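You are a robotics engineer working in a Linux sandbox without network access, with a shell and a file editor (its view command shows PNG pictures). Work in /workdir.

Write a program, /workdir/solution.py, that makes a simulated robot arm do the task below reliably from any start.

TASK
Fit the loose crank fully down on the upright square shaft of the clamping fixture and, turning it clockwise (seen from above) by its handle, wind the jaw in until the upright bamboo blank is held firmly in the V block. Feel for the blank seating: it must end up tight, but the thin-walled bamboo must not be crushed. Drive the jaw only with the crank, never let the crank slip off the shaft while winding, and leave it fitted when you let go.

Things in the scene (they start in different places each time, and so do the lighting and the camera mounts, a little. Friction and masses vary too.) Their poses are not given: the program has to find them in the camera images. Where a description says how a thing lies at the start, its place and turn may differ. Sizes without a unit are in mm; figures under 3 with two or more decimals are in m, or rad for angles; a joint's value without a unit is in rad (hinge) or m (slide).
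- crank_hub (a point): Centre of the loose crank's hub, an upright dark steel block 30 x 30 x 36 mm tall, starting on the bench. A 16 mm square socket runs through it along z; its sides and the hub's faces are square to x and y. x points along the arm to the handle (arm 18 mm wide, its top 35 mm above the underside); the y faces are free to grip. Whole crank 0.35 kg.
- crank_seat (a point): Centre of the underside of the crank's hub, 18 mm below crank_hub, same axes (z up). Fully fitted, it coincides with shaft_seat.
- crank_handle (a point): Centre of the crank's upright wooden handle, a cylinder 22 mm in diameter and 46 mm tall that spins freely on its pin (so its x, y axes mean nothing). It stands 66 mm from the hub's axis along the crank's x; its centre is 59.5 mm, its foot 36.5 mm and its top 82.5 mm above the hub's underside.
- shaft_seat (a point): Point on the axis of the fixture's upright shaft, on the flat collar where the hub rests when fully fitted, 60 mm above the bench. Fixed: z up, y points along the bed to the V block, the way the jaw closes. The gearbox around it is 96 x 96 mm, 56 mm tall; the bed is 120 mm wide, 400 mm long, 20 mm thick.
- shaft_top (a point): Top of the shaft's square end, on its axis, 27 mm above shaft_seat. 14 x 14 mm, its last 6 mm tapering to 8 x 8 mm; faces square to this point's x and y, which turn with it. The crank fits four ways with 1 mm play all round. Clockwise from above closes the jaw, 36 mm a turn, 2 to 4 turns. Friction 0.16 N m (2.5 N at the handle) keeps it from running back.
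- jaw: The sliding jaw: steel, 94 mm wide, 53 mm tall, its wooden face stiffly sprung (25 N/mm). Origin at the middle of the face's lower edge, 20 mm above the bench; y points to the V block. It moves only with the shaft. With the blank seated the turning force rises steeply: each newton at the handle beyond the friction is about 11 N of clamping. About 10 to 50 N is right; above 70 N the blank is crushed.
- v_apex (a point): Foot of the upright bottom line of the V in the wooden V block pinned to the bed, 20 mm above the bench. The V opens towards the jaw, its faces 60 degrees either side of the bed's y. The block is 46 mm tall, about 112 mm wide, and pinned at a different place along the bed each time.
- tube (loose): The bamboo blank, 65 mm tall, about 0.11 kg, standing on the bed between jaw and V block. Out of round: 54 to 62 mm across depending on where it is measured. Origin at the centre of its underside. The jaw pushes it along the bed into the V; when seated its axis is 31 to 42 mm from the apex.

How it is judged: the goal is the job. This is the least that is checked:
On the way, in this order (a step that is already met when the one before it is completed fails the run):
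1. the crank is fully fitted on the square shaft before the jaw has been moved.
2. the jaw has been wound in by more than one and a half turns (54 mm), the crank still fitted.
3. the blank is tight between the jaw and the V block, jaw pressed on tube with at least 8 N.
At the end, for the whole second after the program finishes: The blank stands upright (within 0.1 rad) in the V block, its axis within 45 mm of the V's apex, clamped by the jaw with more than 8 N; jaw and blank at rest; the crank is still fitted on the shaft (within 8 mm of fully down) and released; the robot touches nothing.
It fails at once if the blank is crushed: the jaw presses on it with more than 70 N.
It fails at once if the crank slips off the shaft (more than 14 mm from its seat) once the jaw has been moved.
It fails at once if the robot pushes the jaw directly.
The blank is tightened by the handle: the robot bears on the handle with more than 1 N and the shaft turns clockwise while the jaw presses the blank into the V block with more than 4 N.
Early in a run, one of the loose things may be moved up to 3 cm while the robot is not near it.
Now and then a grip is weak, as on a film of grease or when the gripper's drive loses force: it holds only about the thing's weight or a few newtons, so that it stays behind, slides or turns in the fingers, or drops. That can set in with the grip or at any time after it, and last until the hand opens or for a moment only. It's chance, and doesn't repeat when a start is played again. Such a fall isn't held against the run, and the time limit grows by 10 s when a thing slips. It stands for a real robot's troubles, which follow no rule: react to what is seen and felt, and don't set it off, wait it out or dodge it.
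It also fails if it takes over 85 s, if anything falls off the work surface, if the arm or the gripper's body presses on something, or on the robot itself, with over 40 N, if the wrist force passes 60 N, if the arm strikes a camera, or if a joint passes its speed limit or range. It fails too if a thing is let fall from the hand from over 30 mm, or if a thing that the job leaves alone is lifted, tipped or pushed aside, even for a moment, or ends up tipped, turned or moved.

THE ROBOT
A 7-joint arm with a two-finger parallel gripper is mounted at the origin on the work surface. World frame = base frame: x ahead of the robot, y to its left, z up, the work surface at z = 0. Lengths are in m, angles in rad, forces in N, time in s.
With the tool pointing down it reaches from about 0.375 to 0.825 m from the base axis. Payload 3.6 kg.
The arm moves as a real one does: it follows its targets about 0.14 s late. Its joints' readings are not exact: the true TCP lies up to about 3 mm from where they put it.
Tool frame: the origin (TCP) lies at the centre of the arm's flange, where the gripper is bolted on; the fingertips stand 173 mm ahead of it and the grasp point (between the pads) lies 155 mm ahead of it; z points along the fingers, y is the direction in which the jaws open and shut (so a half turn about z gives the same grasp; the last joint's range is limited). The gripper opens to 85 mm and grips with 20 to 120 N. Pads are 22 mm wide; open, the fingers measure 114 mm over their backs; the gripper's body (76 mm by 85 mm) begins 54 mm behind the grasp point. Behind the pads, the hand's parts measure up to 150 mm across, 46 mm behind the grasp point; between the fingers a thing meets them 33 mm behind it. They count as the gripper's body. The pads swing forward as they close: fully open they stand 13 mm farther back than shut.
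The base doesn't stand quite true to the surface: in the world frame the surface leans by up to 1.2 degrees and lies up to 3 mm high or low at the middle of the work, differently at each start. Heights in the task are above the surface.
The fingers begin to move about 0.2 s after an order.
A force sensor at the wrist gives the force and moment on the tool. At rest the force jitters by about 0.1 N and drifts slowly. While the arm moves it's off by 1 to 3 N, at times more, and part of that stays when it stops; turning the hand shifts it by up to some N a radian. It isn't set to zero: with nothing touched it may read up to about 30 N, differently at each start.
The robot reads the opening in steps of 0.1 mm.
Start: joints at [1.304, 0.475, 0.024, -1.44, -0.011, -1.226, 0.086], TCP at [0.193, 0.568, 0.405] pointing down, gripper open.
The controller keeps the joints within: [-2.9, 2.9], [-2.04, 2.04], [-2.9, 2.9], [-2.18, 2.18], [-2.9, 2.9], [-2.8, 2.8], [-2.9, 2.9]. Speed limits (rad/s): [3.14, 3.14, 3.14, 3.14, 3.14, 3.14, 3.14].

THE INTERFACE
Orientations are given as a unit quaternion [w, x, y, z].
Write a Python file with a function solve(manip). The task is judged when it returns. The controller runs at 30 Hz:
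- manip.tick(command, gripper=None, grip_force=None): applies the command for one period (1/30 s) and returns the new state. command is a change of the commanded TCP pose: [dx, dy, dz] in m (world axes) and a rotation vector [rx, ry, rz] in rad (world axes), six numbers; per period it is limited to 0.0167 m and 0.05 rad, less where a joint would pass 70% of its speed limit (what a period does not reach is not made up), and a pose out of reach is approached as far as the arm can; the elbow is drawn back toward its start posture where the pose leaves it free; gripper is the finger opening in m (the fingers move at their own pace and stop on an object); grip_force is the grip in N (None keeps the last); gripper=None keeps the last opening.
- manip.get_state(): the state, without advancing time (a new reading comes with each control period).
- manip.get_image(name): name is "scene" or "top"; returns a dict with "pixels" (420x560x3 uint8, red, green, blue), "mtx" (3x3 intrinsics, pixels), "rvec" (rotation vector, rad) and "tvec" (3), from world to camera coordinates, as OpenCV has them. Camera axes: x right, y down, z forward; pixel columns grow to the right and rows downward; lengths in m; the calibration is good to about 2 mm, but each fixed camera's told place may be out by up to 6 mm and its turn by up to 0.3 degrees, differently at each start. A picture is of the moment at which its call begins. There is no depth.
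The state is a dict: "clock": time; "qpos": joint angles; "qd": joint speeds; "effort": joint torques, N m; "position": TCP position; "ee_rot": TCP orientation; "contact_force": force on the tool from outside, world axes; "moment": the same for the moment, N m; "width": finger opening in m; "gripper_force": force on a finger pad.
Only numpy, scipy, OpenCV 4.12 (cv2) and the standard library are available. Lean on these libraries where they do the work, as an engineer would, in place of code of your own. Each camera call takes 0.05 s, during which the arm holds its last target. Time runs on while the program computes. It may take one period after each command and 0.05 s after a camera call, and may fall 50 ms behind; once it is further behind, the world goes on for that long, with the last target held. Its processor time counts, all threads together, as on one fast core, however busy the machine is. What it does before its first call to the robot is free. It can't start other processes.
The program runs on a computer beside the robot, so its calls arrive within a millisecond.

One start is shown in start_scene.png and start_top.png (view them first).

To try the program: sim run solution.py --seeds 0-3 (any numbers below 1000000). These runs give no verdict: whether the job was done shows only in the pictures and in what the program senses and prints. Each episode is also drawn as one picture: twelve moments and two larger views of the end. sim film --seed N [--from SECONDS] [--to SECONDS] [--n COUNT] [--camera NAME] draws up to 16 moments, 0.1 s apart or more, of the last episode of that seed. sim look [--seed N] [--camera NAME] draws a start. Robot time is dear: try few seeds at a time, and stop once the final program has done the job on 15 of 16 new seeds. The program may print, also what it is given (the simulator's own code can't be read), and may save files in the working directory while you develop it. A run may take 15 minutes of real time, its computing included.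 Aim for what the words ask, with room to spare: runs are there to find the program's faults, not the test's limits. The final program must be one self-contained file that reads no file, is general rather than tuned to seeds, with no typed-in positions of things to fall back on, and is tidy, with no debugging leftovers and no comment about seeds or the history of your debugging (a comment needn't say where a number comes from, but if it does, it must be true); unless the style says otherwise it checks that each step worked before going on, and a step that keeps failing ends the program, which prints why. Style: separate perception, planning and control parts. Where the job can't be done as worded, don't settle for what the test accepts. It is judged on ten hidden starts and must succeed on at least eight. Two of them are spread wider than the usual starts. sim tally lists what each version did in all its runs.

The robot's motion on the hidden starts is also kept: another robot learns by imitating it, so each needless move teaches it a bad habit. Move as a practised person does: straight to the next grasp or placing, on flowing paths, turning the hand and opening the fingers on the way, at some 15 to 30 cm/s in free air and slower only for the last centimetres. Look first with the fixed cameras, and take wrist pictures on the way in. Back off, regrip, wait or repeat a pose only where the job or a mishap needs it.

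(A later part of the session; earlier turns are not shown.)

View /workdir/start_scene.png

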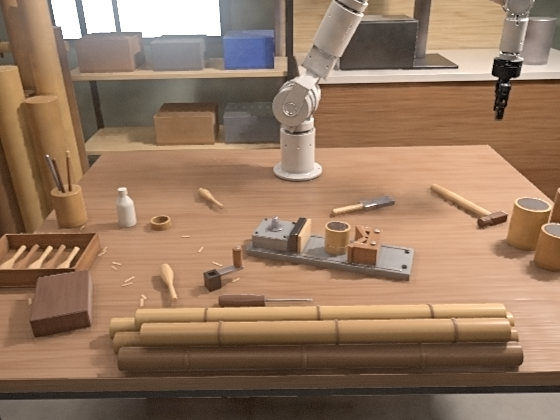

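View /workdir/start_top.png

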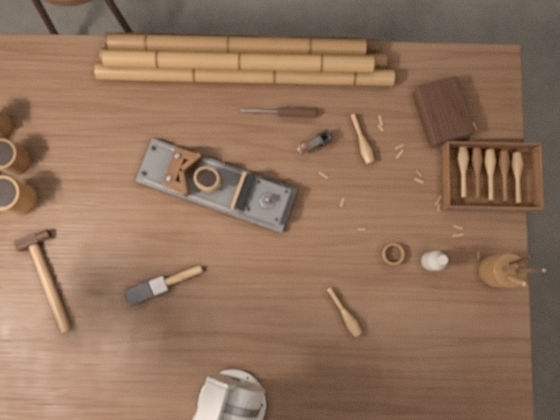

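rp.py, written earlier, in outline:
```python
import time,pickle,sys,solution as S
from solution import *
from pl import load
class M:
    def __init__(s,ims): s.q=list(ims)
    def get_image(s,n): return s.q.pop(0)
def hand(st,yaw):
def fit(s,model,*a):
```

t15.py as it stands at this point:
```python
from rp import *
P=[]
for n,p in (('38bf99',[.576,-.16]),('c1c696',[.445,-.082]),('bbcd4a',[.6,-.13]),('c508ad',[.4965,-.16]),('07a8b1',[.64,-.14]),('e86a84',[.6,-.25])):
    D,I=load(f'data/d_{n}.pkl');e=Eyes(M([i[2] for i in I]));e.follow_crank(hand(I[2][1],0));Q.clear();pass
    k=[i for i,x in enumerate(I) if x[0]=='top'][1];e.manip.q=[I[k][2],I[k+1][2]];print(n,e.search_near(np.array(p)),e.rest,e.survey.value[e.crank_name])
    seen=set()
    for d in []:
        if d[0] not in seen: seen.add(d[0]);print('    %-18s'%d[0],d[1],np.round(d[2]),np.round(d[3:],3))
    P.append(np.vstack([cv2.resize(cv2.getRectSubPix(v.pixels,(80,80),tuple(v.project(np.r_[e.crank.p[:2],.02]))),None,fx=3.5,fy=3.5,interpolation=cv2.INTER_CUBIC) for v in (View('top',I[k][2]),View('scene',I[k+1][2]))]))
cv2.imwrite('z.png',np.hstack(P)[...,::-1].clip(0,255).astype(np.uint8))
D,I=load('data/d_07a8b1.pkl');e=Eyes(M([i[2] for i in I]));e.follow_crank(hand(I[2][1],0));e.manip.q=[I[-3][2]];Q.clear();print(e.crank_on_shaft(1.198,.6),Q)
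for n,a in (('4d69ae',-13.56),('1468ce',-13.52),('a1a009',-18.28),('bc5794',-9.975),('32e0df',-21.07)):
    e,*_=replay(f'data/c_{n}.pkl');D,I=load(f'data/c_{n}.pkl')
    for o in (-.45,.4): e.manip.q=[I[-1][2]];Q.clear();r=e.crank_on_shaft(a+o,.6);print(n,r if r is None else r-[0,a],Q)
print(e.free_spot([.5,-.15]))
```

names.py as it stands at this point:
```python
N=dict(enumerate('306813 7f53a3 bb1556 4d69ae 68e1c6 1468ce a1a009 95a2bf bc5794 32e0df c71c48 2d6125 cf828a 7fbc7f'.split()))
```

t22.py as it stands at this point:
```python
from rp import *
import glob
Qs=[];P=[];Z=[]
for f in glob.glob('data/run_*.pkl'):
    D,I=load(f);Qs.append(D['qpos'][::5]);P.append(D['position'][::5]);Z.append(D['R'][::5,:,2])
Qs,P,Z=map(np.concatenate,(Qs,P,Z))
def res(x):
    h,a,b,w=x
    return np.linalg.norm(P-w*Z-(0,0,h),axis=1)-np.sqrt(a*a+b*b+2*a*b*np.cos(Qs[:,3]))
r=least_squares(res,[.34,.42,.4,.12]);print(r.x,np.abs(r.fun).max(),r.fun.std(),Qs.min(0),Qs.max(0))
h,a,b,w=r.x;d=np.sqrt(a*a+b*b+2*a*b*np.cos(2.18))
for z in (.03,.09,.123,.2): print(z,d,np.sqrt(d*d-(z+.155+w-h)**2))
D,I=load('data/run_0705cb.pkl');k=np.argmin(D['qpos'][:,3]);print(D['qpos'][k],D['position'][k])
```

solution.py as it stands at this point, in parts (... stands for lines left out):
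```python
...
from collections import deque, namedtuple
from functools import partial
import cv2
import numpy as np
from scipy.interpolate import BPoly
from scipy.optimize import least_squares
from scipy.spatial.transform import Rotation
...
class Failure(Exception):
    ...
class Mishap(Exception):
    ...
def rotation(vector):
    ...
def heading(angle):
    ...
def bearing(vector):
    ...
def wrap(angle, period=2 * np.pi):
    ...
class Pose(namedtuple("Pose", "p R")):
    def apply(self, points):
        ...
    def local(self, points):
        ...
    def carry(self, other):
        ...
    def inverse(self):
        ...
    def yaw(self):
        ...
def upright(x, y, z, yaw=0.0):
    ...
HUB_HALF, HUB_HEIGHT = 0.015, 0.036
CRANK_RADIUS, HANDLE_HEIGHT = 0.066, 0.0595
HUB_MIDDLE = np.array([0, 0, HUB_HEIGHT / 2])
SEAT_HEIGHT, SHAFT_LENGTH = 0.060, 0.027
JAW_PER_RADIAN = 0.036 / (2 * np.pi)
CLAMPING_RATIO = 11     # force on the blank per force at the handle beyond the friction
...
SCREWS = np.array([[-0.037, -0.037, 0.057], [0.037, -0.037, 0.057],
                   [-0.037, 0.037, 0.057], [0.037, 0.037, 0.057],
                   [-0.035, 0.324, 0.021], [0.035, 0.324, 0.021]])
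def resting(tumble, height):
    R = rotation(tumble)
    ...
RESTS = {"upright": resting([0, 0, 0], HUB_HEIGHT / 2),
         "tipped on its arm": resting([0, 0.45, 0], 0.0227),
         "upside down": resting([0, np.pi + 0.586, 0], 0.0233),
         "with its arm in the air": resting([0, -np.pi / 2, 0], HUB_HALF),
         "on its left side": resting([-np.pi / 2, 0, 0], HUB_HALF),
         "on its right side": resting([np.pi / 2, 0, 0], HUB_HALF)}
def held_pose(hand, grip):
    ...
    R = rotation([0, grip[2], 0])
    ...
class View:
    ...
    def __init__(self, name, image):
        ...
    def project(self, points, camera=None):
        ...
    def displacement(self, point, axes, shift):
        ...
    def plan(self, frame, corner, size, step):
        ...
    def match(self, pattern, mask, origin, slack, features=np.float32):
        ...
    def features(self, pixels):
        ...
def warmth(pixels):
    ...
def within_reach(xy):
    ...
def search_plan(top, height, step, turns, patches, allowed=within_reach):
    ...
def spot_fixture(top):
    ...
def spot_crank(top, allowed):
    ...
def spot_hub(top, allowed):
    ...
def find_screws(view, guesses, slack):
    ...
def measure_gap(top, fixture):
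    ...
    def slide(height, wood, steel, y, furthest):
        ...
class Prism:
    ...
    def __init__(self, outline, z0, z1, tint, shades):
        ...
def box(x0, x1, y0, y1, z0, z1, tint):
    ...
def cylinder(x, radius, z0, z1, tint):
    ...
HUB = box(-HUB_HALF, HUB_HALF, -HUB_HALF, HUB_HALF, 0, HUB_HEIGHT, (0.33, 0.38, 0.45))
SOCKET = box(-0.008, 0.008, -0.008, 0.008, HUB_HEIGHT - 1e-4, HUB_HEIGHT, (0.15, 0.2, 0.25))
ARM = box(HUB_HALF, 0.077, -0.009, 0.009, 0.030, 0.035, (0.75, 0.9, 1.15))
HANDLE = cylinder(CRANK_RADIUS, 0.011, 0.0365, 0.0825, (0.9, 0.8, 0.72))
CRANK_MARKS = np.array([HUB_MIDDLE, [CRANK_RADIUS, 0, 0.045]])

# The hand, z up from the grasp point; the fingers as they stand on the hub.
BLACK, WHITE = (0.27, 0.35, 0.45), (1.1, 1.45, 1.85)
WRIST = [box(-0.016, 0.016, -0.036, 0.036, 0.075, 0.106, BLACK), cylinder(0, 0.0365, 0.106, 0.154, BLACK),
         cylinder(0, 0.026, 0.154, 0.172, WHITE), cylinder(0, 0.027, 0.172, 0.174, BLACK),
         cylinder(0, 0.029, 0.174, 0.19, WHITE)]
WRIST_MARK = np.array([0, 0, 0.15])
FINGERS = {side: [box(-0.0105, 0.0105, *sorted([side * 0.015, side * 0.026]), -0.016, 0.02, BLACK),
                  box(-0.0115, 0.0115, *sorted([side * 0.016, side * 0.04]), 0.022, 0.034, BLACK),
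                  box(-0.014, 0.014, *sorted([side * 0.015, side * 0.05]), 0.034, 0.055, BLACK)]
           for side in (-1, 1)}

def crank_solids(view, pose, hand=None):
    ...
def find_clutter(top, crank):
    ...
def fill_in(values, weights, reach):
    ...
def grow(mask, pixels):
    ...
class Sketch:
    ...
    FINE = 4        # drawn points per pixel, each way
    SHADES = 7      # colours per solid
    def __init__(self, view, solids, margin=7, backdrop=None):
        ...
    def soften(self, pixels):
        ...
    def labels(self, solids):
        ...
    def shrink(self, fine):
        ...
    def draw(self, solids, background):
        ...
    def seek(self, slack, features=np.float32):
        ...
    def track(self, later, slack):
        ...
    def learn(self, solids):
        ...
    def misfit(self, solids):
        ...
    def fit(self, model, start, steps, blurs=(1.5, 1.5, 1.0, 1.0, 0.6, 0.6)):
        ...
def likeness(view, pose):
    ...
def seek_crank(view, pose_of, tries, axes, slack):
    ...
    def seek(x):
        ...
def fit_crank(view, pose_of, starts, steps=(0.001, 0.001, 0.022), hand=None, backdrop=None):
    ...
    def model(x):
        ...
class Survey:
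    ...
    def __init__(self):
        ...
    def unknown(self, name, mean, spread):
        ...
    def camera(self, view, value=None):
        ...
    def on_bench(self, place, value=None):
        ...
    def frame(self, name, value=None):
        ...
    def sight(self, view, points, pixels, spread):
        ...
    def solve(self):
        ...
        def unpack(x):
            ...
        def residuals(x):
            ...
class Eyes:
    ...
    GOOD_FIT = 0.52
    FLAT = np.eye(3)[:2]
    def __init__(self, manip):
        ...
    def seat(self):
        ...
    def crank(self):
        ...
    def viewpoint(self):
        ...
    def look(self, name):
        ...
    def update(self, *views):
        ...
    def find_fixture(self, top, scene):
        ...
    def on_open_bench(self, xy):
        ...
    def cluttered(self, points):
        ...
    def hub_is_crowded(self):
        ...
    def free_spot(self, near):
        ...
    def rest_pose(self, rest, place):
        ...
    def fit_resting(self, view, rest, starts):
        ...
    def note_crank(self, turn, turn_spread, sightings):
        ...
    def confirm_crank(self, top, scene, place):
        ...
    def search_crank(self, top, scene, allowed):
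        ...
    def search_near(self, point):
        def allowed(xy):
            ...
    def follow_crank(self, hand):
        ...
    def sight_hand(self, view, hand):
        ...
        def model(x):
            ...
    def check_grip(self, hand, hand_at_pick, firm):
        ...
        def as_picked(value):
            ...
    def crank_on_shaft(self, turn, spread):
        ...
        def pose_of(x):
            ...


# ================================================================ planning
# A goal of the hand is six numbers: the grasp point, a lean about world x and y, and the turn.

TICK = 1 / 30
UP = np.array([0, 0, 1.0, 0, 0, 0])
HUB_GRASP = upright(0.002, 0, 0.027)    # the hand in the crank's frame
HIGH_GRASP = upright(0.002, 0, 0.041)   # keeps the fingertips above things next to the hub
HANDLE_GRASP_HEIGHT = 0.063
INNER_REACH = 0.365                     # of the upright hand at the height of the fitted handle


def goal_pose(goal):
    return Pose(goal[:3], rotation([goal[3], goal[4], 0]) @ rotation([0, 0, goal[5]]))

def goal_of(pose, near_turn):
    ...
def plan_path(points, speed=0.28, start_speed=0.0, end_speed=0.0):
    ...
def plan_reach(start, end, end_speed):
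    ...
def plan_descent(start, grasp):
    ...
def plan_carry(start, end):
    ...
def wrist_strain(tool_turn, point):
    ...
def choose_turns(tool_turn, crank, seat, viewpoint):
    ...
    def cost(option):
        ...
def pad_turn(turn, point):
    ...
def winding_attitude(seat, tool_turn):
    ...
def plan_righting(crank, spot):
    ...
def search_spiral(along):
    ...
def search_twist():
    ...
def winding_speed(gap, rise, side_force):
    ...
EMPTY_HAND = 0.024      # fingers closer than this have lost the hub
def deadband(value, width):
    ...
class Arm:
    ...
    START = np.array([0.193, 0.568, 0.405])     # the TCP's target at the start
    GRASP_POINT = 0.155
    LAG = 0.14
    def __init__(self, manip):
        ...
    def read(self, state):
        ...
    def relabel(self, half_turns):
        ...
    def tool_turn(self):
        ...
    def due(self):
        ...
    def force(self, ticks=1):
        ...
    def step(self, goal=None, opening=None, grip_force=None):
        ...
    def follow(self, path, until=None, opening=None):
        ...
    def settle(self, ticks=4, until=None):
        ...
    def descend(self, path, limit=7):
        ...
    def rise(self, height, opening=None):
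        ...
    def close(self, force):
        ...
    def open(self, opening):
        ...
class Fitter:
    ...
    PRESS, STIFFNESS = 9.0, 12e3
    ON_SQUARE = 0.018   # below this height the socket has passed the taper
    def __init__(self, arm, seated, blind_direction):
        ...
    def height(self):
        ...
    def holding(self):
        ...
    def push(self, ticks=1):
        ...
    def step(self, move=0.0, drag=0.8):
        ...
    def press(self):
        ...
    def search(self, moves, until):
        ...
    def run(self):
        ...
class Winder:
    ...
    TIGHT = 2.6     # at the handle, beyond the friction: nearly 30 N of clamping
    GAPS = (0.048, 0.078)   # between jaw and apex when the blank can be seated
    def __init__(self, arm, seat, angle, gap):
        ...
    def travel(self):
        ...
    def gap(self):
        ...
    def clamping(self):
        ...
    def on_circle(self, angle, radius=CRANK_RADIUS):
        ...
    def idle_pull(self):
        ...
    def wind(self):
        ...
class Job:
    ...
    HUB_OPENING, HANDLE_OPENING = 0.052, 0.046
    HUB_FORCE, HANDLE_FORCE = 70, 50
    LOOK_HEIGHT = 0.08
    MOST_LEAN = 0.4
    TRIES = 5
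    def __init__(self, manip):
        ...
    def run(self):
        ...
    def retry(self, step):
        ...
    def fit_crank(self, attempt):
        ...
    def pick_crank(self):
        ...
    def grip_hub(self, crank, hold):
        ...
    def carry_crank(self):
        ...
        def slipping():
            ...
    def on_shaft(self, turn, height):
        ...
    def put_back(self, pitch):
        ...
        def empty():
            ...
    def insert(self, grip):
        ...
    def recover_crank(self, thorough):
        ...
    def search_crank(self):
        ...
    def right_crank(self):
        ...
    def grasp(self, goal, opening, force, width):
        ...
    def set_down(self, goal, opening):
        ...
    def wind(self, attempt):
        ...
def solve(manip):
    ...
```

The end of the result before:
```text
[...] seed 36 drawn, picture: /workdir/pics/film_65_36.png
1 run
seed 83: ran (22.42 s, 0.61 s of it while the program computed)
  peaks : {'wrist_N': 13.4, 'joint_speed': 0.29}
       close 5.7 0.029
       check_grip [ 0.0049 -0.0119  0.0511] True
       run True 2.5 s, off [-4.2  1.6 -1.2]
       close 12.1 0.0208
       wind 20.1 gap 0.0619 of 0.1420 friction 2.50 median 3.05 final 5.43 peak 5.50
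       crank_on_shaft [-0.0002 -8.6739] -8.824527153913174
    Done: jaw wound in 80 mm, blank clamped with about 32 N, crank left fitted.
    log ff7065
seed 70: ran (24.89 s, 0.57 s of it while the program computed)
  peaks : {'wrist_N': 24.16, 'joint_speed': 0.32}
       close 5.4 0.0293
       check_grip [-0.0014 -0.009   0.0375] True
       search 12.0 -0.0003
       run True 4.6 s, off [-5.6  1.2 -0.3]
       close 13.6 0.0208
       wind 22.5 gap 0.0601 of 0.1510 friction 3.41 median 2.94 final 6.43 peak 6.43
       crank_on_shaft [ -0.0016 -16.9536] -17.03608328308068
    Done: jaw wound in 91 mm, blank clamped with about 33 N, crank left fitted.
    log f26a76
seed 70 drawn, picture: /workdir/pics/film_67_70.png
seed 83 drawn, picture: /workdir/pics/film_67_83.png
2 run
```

```bash
cd /workdir; export OMP_NUM_THREADS=1 OPENBLAS_NUM_THREADS=1; cat > t23.py <<'E'
from rp import *
import glob
def truth(D):
    m=(abs(D['width']-.0208)<.001)&(D['gripper_force']>30)
    if m.sum()<150: return None
    p=D['p'][m][20:-40,:2];r=least_squares(lambda x:np.linalg.norm(p-x[:2],axis=1)-x[2],np.r_[p.mean(0),.066]);return r.x[:2]
def run(files,show=True):
  out=[]
  for f in files:
    D,I=load(f);c=truth(D)
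    if c is None or I[3][0]!='scene' or I[2][0]!='scene': continue
    try: e,g,p,s0=replay(f)
    except Exception as x: print(f,repr(x));continue
    if g is None: continue
    out.append(np.r_[(c-e.seat.p[:2]),(c-p[:2]),p[:2]-e.seat.p[:2]]*1e3)
    if show: print(f[-10:-4],'seat err',out[-1][:2].round(1),'grip err',out[-1][2:4].round(1),'aim',out[-1][4:].round(1),'z',round((p[2]-e.seat.p[2])*1e3,1),'pre',((c-s0[:2])*1e3).round(1),'yaw %.2f'%wrap(e.seat.yaw),'crank %.2f'%wrap(e.crank.yaw),e.survey.value['bench'],g)
  o=np.array(out);print(len(o),o.mean(0).round(2),np.sqrt((o**2).mean(0)).round(2))
if __name__=='__main__': run(sorted(glob.glob('data/run_*.pkl')))
E
python3 t23.py
```

```text
025d54 seat err [-0.  -0.5] grip err [ 0.6 -0.9] aim [-0.6  0.4] z -0.9 pre [-3.7 -1. ] yaw 0.01 crank -0.81 [-0.0008 -0.0035 -0.0028] [-0.0055 -0.0104  0.037 ]
0705cb seat err [-2.5  0.6] grip err [-1.7  4. ] aim [-0.8 -3.4] z 0.3 pre [-3.9  0.7] yaw -0.46 crank -1.45 [-0.0026 -0.0091  0.0006] [-0.0037 -0.0069  0.0243]
1468ce seat err [ 0.1 -0.3] grip err [-0.2  0.4] aim [ 0.3 -0.7] z -0.0 pre [-2.  -1.2] yaw -0.02 crank -0.01 [-0.0042 -0.0034  0.0173] [-0.0053 -0.0101  0.0388]
306813 seat err [-1.6  0.8] grip err [-0.5  0.2] aim [-1.1  0.6] z 0.0 pre [-3.3 -0.4] yaw -0.35 crank 1.82 [0.0004 0.0008 0.0142] [-0.0042 -0.0123  0.0971]
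32e0df seat err [-3.3 -0.6] grip err [-0.3  0.3] aim [-3.  -0.9] z -2.0 pre [-2.5 -0.6] yaw -0.08 crank -2.79 [-0.0007  0.0004 -0.0041] [ 0.0026 -0.011   0.0714]
4d69ae seat err [-1.5  0.7] grip err [-2.   0.8] aim [ 0.4 -0. ] z -0.8 pre [-4.4  0.2] yaw 0.17 crank 2.81 [-0.004   0.012   0.0088] [ 0.0022 -0.0095  0.0216]
522bb9 seat err [-1.5  2.1] grip err [-1.1  1.1] aim [-0.3  1. ] z -0.3 pre [-5.8  2.7] yaw 0.45 crank -3.14 [-0.0032  0.0072  0.0017] [ 0.005  -0.011   0.0229]
7f53a3 seat err [ 0.6 -0.1] grip err [ 0.4 -2.2] aim [0.3 2.1] z 1.5 pre [ 0.9 -1.3] yaw 0.04 crank 0.60 [-0.0035 -0.0177  0.0005] [-0.0072 -0.0088 -0.0348]
85cdb2 seat err [-1.   2.8] grip err [-0.9  1.2] aim [-0.1  1.6] z 0.0 pre [-2.7  2.4] yaw -0.08 crank -0.98 [-0.0014  0.0071 -0.0126] [-0.0033 -0.0089  0.0253]
a1a009 seat err [-0.5  1.4] grip err [-0.5  1.1] aim [-0.   0.2] z 0.2 pre [-3.7  0.4] yaw 0.16 crank -2.93 [-0.003  -0.006   0.0077] [ 0.0032 -0.0108  0.0199]
bc5794 seat err [-0.9  1.3] grip err [0.5 1.3] aim [-1.4  0. ] z -0.4 pre [-3.3  1.1] yaw 0.62 crank 2.10 [-0.0041  0.0009 -0.0003] [-0.0011 -0.0076  0.0237]
c71c48 seat err [-1.7  1.9] grip err [-0.7  1.7] aim [-1.   0.2] z -2.2 pre [-3.4  1.6] yaw 0.16 crank -0.49 [-0.0019 -0.0064  0.0097] [-0.0057 -0.0234  0.0141]
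f26a76 seat err [-7.3  2.4] grip err [-1.4  0.5] aim [-5.9  1.8] z -0.3 pre [-5.5  2.1] yaw 0.41 crank -1.80 [-0.0052  0.0194  0.0142] [-0.0015 -0.009   0.0378]
f72ebf seat err [-2.3 -0.8] grip err [-0.  -0.9] aim [-2.2  0.1] z 4.1 pre [-2.1 -1.7] yaw -0.24 crank -1.24 [-0.0047 -0.0071 -0.0024] [-0.0014 -0.0064  0.0082]
ff7065 seat err [-4.3  2.2] grip err [ 0.2 -0.2] aim [-4.5  2.4] z -1.1 pre [-9.4  1. ] yaw 0.44 crank 2.95 [-0.0027  0.0087  0.014 ] [ 0.005  -0.0119  0.0515]
15 [-1.85  0.93 -0.51  0.57 -1.34  0.36] [2.67 1.48 0.91 1.46 2.24 1.42]
```

```bash
cd /workdir; export OMP_NUM_THREADS=1 OPENBLAS_NUM_THREADS=1; cat > t24.py <<'E'
from t23 import *
import sys
dz=float(sys.argv[1])
for s in S.WRIST: s.corners[:,2]+=dz; s.anchors=s.anchors+(0,0,dz)
B=[];rp_=replay
import t23
def rr(f):
    r=rp_(f);B.append(np.r_[r[0].survey.value['bench'],r[0].survey.value['scene'],r[0].survey.value['top']]);return r
t23.replay=rr
print(dz,end=' ');run(sorted(glob.glob('data/run_*.pkl')),False);print('   ',(np.mean(B,0)*1e3).round(1),(np.std(B,0)*1e3).round(1))
E
for d in -0.004 -0.002 0 0.002 0.004 0.006; do python3 t24.py $d > o_$d.txt & done; wait; cat o_*.txt; rm o_*.txt
```

```text
-0.002 15 [-2.28  0.82 -0.49  0.48 -1.78  0.35] [3.03 1.41 0.93 1.49 2.6  1.47]
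    [-4.5  0.9  4.9 -0.1 -1.3 -3.7 -0.9 -1.3  0.7 -0.1 -1.2 -1.7 -0.8  0.2 -0.6] [1.6 9.3 8.3 1.7 1.5 2.2 1.8 1.7 1.3 2.  2.4 2.6 1.5 1.4 1.1]
-0.004 15 [-2.7   0.73 -0.49  0.33 -2.21  0.4 ] [3.44 1.37 0.99 1.45 3.   1.46]
    [-6.1  1.5  5.3  0.  -1.3 -4.8 -0.7 -1.8  0.8  0.1 -1.1 -2.7 -0.8  0.2 -0.8] [1.6 9.4 8.4 1.8 1.5 2.2 1.7 1.7 1.3 2.  2.3 2.7 1.5 1.4 1.1]
0.002 15 [-1.51  1.02 -0.55  0.59 -0.96  0.44] [2.5  1.49 0.95 1.35 2.06 1.19]
    [-1.  -0.4  3.8 -0.3 -1.3 -1.4 -1.6 -0.2  0.6 -0.5 -1.4  0.5 -0.8  0.3 -0.4] [1.6 8.9 8.4 1.9 1.4 2.3 1.6 1.6 1.4 2.1 2.3 2.5 1.4 1.5 1.1]
0.004 15 [-1.11  1.02 -0.49  0.75 -0.62  0.27] [2.23 1.47 0.85 1.54 1.87 1.39]
    [ 0.7 -1.   3.6 -0.3 -1.2 -0.2 -1.7  0.3  0.6 -0.7 -1.5  1.6 -0.7  0.4 -0.3] [1.5 8.8 8.2 1.8 1.4 2.4 1.9 1.6 1.4 2.1 2.3 2.5 1.5 1.5 1.1]
0.006 15 [-0.57  1.15 -0.54  0.82 -0.03  0.32] [1.98 1.57 0.88 1.5  1.72 1.22]
    [ 2.3 -1.6  3.2 -0.5 -1.2  0.9 -1.9  0.8  0.5 -1.  -1.6  2.6 -0.7  0.5 -0.2] [1.6 8.8 8.3 1.7 1.4 2.4 1.9 1.6 1.4 2.1 2.3 2.4 1.5 1.5 1. ]
0.0 15 [-1.85  0.93 -0.51  0.57 -1.34  0.36] [2.67 1.48 0.91 1.46 2.24 1.42]
    [-2.8  0.2  4.4 -0.2 -1.3 -2.6 -1.1 -0.7  0.7 -0.3 -1.3 -0.6 -0.8  0.3 -0.5] [1.6 9.1 8.3 1.7 1.5 2.2 1.8 1.6 1.3 2.  2.4 2.5 1.5 1.4 1.1]
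```

```bash
cd /workdir; export OMP_NUM_THREADS=1 OPENBLAS_NUM_THREADS=1; python3 - <<'E'
s=open('solution.py').read()
def R(a,b):
    global s
    assert s.count(a)==1,a
    s=s.replace(a,b)
R('''0.075, 0.106, BLACK), cylinder(0, 0.0365, 0.106, 0.154, BLACK),
         cylinder(0, 0.026, 0.154, 0.172, WHITE), cylinder(0, 0.027, 0.172, 0.174, BLACK),
         cylinder(0, 0.029, 0.174, 0.19, WHITE)]''','''0.079, 0.11, BLACK), cylinder(0, 0.0365, 0.11, 0.158, BLACK),
         cylinder(0, 0.026, 0.158, 0.176, WHITE), cylinder(0, 0.027, 0.176, 0.178, BLACK),
         cylinder(0, 0.029, 0.178, 0.194, WHITE)]''')
R("upright(0.002, 0, 0.027)","upright(0.002, 0, 0.025)")
R("upright(0.002, 0, 0.041)","upright(0.002, 0, 0.039)")
R("HANDLE_GRASP_HEIGHT = 0.063","HANDLE_GRASP_HEIGHT = 0.061")
open('solution.py','w').write(s)
E
python3 t23.py; python3 rp.py; python3 t15.py | tail -30; awk 'length>115' solution.py; python3 names.py; python3 -m pyflakes solution.py
```

```text
025d54 seat err [ 0.4 -0.3] grip err [ 0.5 -0.5] aim [-0.1  0.2] z -0.3 pre [-1.3 -0.5] yaw 0.01 crank -0.81 [ 0.0028 -0.0051 -0.0043] [-0.0051 -0.0061  0.0366]
0705cb seat err [-2.   0.7] grip err [-1.6  4.2] aim [-0.4 -3.5] z 0.7 pre [-1.3  0.9] yaw -0.46 crank -1.45 [ 0.0009 -0.0094 -0.0002] [-0.0039 -0.0029  0.0252]
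1468ce seat err [ 0.7 -0. ] grip err [-0.3  0.6] aim [ 1.  -0.6] z 0.4 pre [ 0.3 -0.9] yaw -0.02 crank -0.01 [-0.0008 -0.0053  0.0165] [-0.0054 -0.0061  0.0375]
306813 seat err [0.3 1.1] grip err [-0.2  1.1] aim [0.5 0.1] z 0.9 pre [-1.1  0.2] yaw -0.35 crank 1.82 [ 0.0035 -0.0007  0.0136] [-0.0045 -0.0082  0.0986]
32e0df seat err [-1.4 -0.3] grip err [-0.3 -0.2] aim [-1.  -0.1] z -0.9 pre [-0.5 -0.1] yaw -0.08 crank -2.79 [ 0.0021 -0.0023 -0.0047] [ 0.0024 -0.0067  0.073 ]
4d69ae seat err [-1.3  1. ] grip err [-2.   1.3] aim [ 0.7 -0.3] z -0.1 pre [-2.   0.8] yaw 0.17 crank 2.81 [-0.0002  0.0115  0.0069] [ 0.0018 -0.0049  0.0269]
522bb9 seat err [-1.   1.8] grip err [-1.   0.8] aim [-0.1  1. ] z -0.1 pre [-3.6  3.2] yaw 0.45 crank -3.14 [0.0005 0.0055 0.0014] [ 0.0047 -0.0069  0.025 ]
7f53a3 seat err [ 1.2 -0.1] grip err [ 0.3 -2.3] aim [0.9 2.1] z 1.4 pre [ 2.6 -0.5] yaw 0.04 crank 0.60 [ 0.0003 -0.0179  0.0002] [-0.0069 -0.0051 -0.0401]
85cdb2 seat err [-0.4  2.9] grip err [-0.9  1.4] aim [0.4 1.5] z 0.7 pre [-0.2  2.6] yaw -0.08 crank -0.98 [ 0.0023  0.0066 -0.0142] [-0.0031 -0.0045  0.0231]
a1a009 seat err [-0.3  1.6] grip err [-0.5  1.1] aim [0.2 0.5] z 0.9 pre [-1.5  0.9] yaw 0.16 crank -2.93 [ 0.0004 -0.0055  0.0066] [ 0.0032 -0.0067  0.0271]
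bc5794 seat err [-0.4  1.4] grip err [0.3 1.6] aim [-0.6 -0.1] z -0.0 pre [-1.5  1.6] yaw 0.62 crank 2.10 [-0.0001 -0.     -0.0003] [-0.0007 -0.0031  0.0205]
c71c48 seat err [-1.   1.8] grip err [-0.7  1.7] aim [-0.3  0.1] z -1.7 pre [-1.3  2.2] yaw 0.16 crank -0.49 [ 0.0017 -0.0076  0.009 ] [-0.0057 -0.0194  0.0136]
f26a76 seat err [-6.9  1.6] grip err [-1.2  0.3] aim [-5.8  1.3] z 0.6 pre [-3.   2.5] yaw 0.41 crank -1.80 [-0.0022  0.017   0.0133] [-0.0018 -0.0051  0.0418]
f72ebf seat err [-0.9 -0.6] grip err [0.1 0. ] aim [-1.  -0.7] z 4.0 pre [-0.2 -0.9] yaw -0.24 crank -1.24 [-0.0017 -0.0088 -0.0026] [-0.0008 -0.0033 -0.0052]
ff7065 seat err [-3.6  2.6] grip err [0.1 0.1] aim [-3.7  2.5] z -0.3 pre [-7.1  1.5] yaw 0.44 crank 2.95 [0.0003 0.007  0.0125] [ 0.0052 -0.0081  0.0529]
15 [-1.11  1.02 -0.49  0.75 -0.62  0.27] [2.23 1.47 0.85 1.54 1.87 1.39]
0 [64, 81, 81, 68, 81, 73, 64, 64] [-0.0045 -0.0082  0.0986] [0.5 0.1 0.9] [-1.3 -0.9 -0.9]
1 [68, 72, 72, 82, 73, 80, 64, 64] [-0.0069 -0.0051 -0.0401] [0.9 2.1 1.4] [ 1.4 -0.4 -1. ]
2 [66, 75, 75, 60, 75, 71, 74, 74] [-0.007  -0.0067  0.033 ] [-0.3  0.5 -0.5] [-0.5 -0.4 -1.9]
3 [73, 80, 80, 63, 78, 69, 71, 71] [ 0.0011 -0.0041 -0.0478] [-0.5  1.8 21.7] [-0.2 -0.4  0.1]
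4 [71, 74, 74, 66, 76, 69, 68, 68] [-0.0033 -0.0041  0.0344] [0.5 0.3 0.7] [ 2.5 -0.3  0.4]
5 [74, 68, 68, 72, 67] None None None
6 [77, 80, 80, 76, 80, 79, 73, 73] [ 0.0032 -0.0066  0.0335] [ 4.6  2.  27.5] [-1.1 -0.8 -1.4]
7 [73, 78, 78, 72, 78, 69, 67, 67] [ 0.0006 -0.0047  0.04  ] [1.5 0.  1.5] [ 0.  -0.6 -0.2]
8 [68, 81, 80, 65, 80, 66, 64, 53] [ 0.0006 -0.0057 -0.1844] [-0.8  1.6  6.1] [-2.   0.1  1.1]
9 [78, 82, 82, 68, 75, 65, 71, 71] [ 0.0021 -0.0049  0.0204] [ 3.2 -1.4 26.2] [ 0.4  0.3 -0.6]
10 [71, 76, 75, 72, 71, 76, 78, 77] [-0.0075 -0.007   0.0223] [ 5.4 -0.4 25.9] [-0.5 -0.5 -1.3]
11 [71, 76, 76, 73, 73, 74, 70, 70] [-0.0032 -0.0021  0.0539] [ 1.6 -0.7  2. ] [3.8 0.7 1.1]
12 [70, 79, 79, 71, 78, 76, 67, 67] [-0.0048 -0.0042  0.0229] [1.8 0.5 0.4] [-0.4 -0.1  0.5]
13 [74, 75, 75, 71, 78, 67, 70, 70] [-0.0014 -0.0072  0.0488] [-1.1  0.3 -0. ] [0.9 0.6 0.3]
38bf99 True tipped on its arm [ 0.5749 -0.1737  4.7601]
c1c696 True on its right side [ 0.4255 -0.0847  4.7866]
bbcd4a True tipped on its arm [ 0.5955 -0.1356  4.7769]
c508ad True on its right side [ 0.4776 -0.163   5.3039]
07a8b1 True upside down [ 0.641  -0.1395  2.317 ]
e86a84 True tipped on its arm [ 0.568  -0.2172  1.603 ]
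[-0.0006  1.2844] [59, 50, 48, 66, 66]
4d69ae [-0.001   0.0784] [73, 73, 73, 72, 67]
4d69ae [-0.0011  0.0777] [73, 73, 73, 72, 65]
1468ce [-0.001  -0.0046] [79, 79, 79, 79, 72]
1468ce [-0.001  -0.0064] [79, 79, 79, 79, 72]
a1a009 [-0.0008  0.0361] [84, 83, 84, 82, 69]
a1a009 [-0.0008  0.0349] [84, 82, 84, 69, 59]
bc5794 [-0.002   0.0084] [75, 76, 75, 75, 66]
bc5794 [-0.0021  0.0141] [75, 76, 75, 76, 72]
32e0df [-0.002   0.0015] [80, 80, 75, 80, 76]
32e0df [-0.002   0.0008] [80, 80, 73, 72, 72]
[ 0.635  -0.08    0.0018]
```

```bash
cd /workdir; sim run solution.py --seeds 100-103
```

```text
seed 100: ran (24.38 s, 0.5 s of it while the program computed)
  peaks (forces smoothed over 0.04 s; joint_speed as a share of its limit): {'wrist_N': 25.52, 'joint_speed': 0.43}
  printed:
    Done: jaw wound in 100 mm, blank clamped with about 34 N, crank left fitted.
seed 101: ran (24.69 s, 0.54 s of it while the program computed)
  peaks (forces smoothed over 0.04 s; joint_speed as a share of its limit): {'wrist_N': 13.44, 'joint_speed': 0.23}
  printed:
    Done: jaw wound in 108 mm, blank clamped with about 33 N, crank left fitted.
seed 102: ran (23.07 s, 0.62 s of it while the program computed)
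  peaks (forces smoothed over 0.04 s; joint_speed as a share of its limit): {'wrist_N': 19.67, 'joint_speed': 0.27}
  printed:
    Done: jaw wound in 95 mm, blank clamped with about 36 N, crank left fitted.
seed 103: ran (21.45 s, 0.67 s of it while the program computed)
  peaks (forces smoothed over 0.04 s; joint_speed as a share of its limit): {'wrist_N': 19.67, 'joint_speed': 0.36}
  printed:
    Done: jaw wound in 74 mm, blank clamped with about 33 N, crank left fitted.
seed 100 drawn, picture: /workdir/pics/film_71_100.png
seed 101 drawn, picture: /workdir/pics/film_71_101.png
seed 102 drawn, picture: /workdir/pics/film_71_102.png
seed 103 drawn, picture: /workdir/pics/film_71_103.png
4 run
```

View /workdir/pics/film_71_100.png

```bash
cd /workdir; sim run solution.py --seeds 104-107 | sed 's/(forces smoothed[^)]*)//'
```

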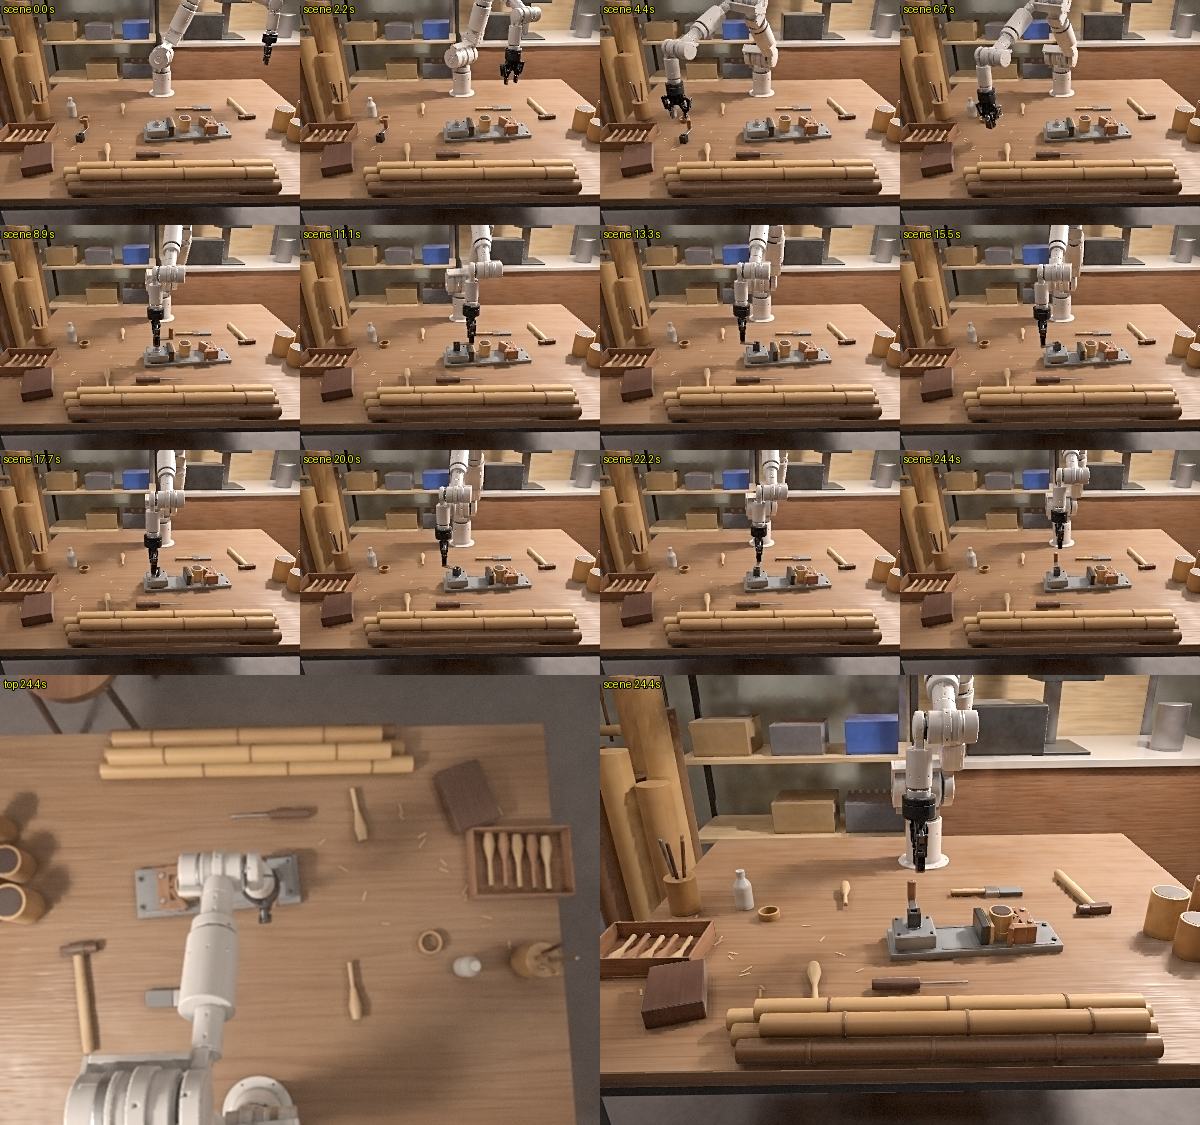

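```text
seed 104: ran (22.62 s, 0.51 s of it while the program computed)
  peaks : {'wrist_N': 29.43, 'joint_speed': 0.53}
  printed:
    Done: jaw wound in 85 mm, blank clamped with about 28 N, crank left fitted.
seed 105: ran (21.39 s, 0.54 s of it while the program computed)
  peaks : {'wrist_N': 20.45, 'joint_speed': 0.3}
  printed:
    Done: jaw wound in 78 mm, blank clamped with about 34 N, crank left fitted.
seed 106: ran (21.69 s, 0.51 s of it while the program computed)
  peaks : {'wrist_N': 12.04, 'joint_speed': 0.21}
  printed:
    Done: jaw wound in 76 mm, blank clamped with about 29 N, crank left fitted.
seed 107: ran (23.17 s, 0.49 s of it while the program computed)
  peaks : {'wrist_N': 15.24, 'joint_speed': 0.44}
  printed:
    Done: jaw wound in 71 mm, blank clamped with about 33 N, crank left fitted.
seed 104 drawn, picture: /workdir/pics/film_75_104.png
seed 105 drawn, picture: /workdir/pics/film_75_105.png
seed 106 drawn, picture: /workdir/pics/film_75_106.png
seed 107 drawn, picture: /workdir/pics/film_75_107.png
4 run
```

```bash
cd /workdir; sim run solution.py --seeds 108-111 | sed 's/(forces smoothed[^)]*)//'
```

```text
seed 108: ran (21.73 s, 0.68 s of it while the program computed)
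  peaks : {'wrist_N': 17.31, 'joint_speed': 0.3}
  printed:
    Done: jaw wound in 73 mm, blank clamped with about 33 N, crank left fitted.
seed 109: ran (21.17 s, 0.65 s of it while the program computed)
  peaks : {'wrist_N': 28.6, 'joint_speed': 0.56}
  printed:
    Done: jaw wound in 78 mm, blank clamped with about 30 N, crank left fitted.
seed 110: ran (23.96 s, 0.64 s of it while the program computed)
  peaks : {'wrist_N': 22.54, 'joint_speed': 0.29}
  printed:
    Done: jaw wound in 105 mm, blank clamped with about 31 N, crank left fitted.
seed 111: ran (22.2 s, 0.68 s of it while the program computed)
  peaks : {'wrist_N': 17.48, 'joint_speed': 0.31}
  printed:
    Done: jaw wound in 79 mm, blank clamped with about 32 N, crank left fitted.
seed 108 drawn, picture: /workdir/pics/film_79_108.png
seed 109 drawn, picture: /workdir/pics/film_79_109.png
seed 110 drawn, picture: /workdir/pics/film_79_110.png
seed 111 drawn, picture: /workdir/pics/film_79_111.png
4 run
```

```bash
cd /workdir; sim run solution.py --seeds 112-115 | sed 's/(forces smoothed[^)]*)//'; python3 - <<'E'
import cv2,glob,numpy as np
t=[]
for s in range(100,116):
    im=cv2.imread(sorted(glob.glob(f'/workdir/pics/film_*_{s}.png'))[-1])
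    t.append(cv2.resize(im[810:1000,840:1120],None,fx=1.5,fy=1.5,interpolation=cv2.INTER_CUBIC))
cv2.imwrite('/workdir/z.png',np.vstack([np.hstack(t[i:i+4]) for i in range(0,16,4)]))
E
```

View /workdir/z.png

```text
seed 112: ran (22.59 s, 0.57 s of it while the program computed)
  peaks : {'wrist_N': 18.08, 'joint_speed': 0.33}
  printed:
    Done: jaw wound in 96 mm, blank clamped with about 29 N, crank left fitted.
seed 113: ran (24.19 s, 0.47 s of it while the program computed)
  peaks : {'wrist_N': 31.02, 'joint_speed': 0.45}
  printed:
    Done: jaw wound in 115 mm, blank clamped with about 30 N, crank left fitted.
seed 114: ran (22.75 s, 0.5 s of it while the program computed)
  peaks : {'wrist_N': 17.2, 'joint_speed': 0.3}
  printed:
    Done: jaw wound in 100 mm, blank clamped with about 33 N, crank left fitted.
seed 115: ran (21.02 s, 0.53 s of it while the program computed)
  peaks : {'wrist_N': 23.91, 'joint_speed': 0.49}
  printed:
    Done: jaw wound in 75 mm, blank clamped with about 33 N, crank left fitted.
seed 112 drawn, picture: /workdir/pics/film_83_112.png
seed 113 drawn, picture: /workdir/pics/film_83_113.png
seed 114 drawn, picture: /workdir/pics/film_83_114.png
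seed 115 drawn, picture: /workdir/pics/film_83_115.png
4 run
```

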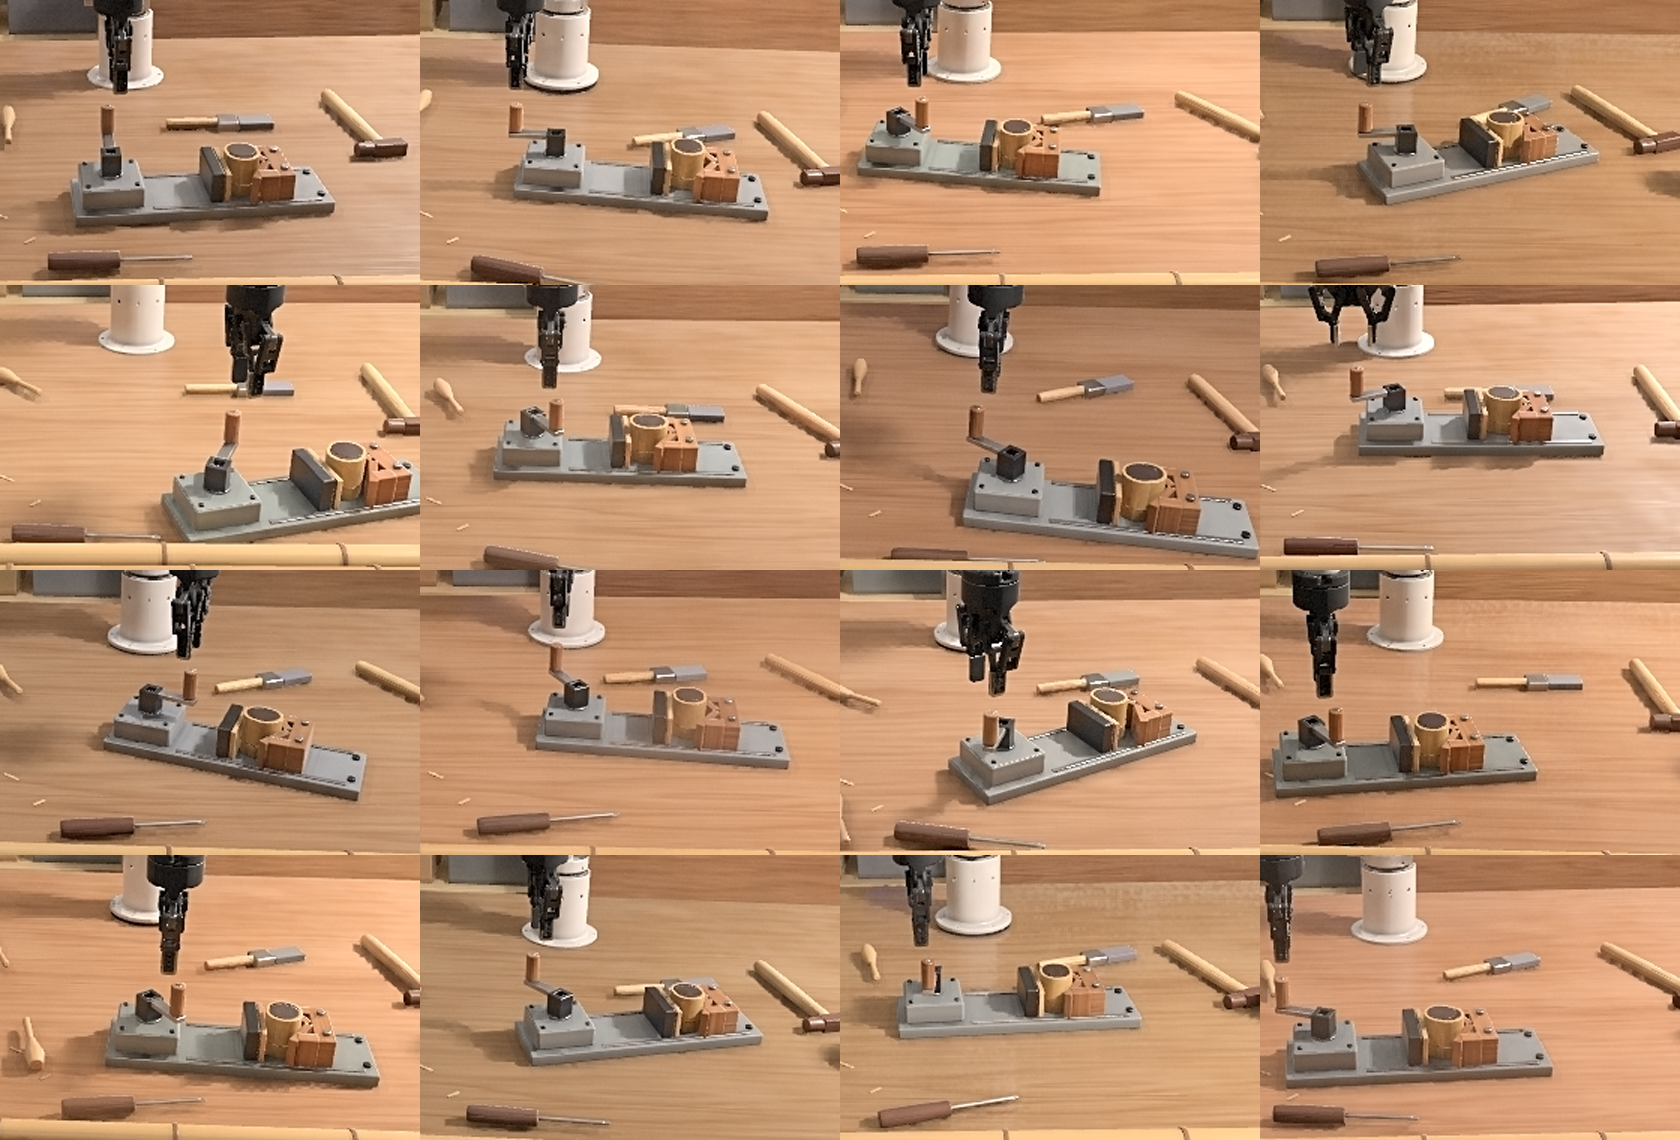

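```bash
cd /workdir; sim tally | tail -40; grep -n -i 'seed\|debug\|open(\|import \|print(' solution.py | grep -v 'arm.open\|def open'; wc -l solution.py; rm -f sol_v1.py
```

```text
versions 1-3: 25 runs
version 4, dev.py: 12 runs, on seeds 2-13; peak wrist force 60 N, highest fall 4 mm, largest shift of a thing to be left alone 19 mm
version 5, dev.py: 6 runs, on seeds 3,5-6,8-10; peak wrist force 25 N, highest fall 1 mm, largest shift of a thing to be left alone 8 mm
version 6, dev.py: 2 runs, on seeds 6,10; peak wrist force 26 N, highest fall 0 mm, largest shift of a thing to be left alone 0 mm
version 7, dev.py: 6 runs, on seeds 14-19; peak wrist force 48 N, highest fall 96 mm, largest shift of a thing to be left alone 1 mm
version 8, dev.py: 2 runs, on seeds 15,17; peak wrist force 45 N, highest fall 96 mm, largest shift of a thing to be left alone 0 mm
version 9, dev.py: 2 runs, on seeds 15,17; peak wrist force 21 N, highest fall 84 mm, largest shift of a thing to be left alone 0 mm
version 10, dev.py: 3 runs, on seeds 20-22; peak wrist force 28 N, highest fall 0 mm, largest shift of a thing to be left alone 0 mm
version 11, dev.py: 3 runs, on seeds 23-25; peak wrist force 23 N, highest fall 0 mm, largest shift of a thing to be left alone 0 mm
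version 12, dev.py: 3 runs, on seeds 36,60,83; peak wrist force 23 N, highest fall 0 mm, largest shift of a thing to be left alone 0 mm
version 13, dev.py: 1 runs, on seeds 36; peak wrist force 19 N, highest fall 0 mm, largest shift of a thing to be left alone 0 mm
version 14, dev.py: 2 runs, on seeds 70,83; peak wrist force 24 N, highest fall 0 mm, largest shift of a thing to be left alone 0 mm
version 15, solution.py as it stands: 16 runs, on seeds 100-115; peak wrist force 31 N, highest fall 0 mm, largest shift of a thing to be left alone 0 mm
7:from collections import deque, namedtuple
8:from functools import partial
10:import cv2
11:import numpy as np
12:from scipy.interpolate import BPoly
13:from scipy.optimize import least_squares
14:from scipy.spatial.transform import Rotation
1130:        print(f"Done: jaw wound in {1000 * self.winder.travel:.0f} mm, blank clamped with about "
1139:                print(f"{self.arm.clock:.1f} s: {mishap}")
1336:        print("Stopped:", reason)
1336 solution.py
```

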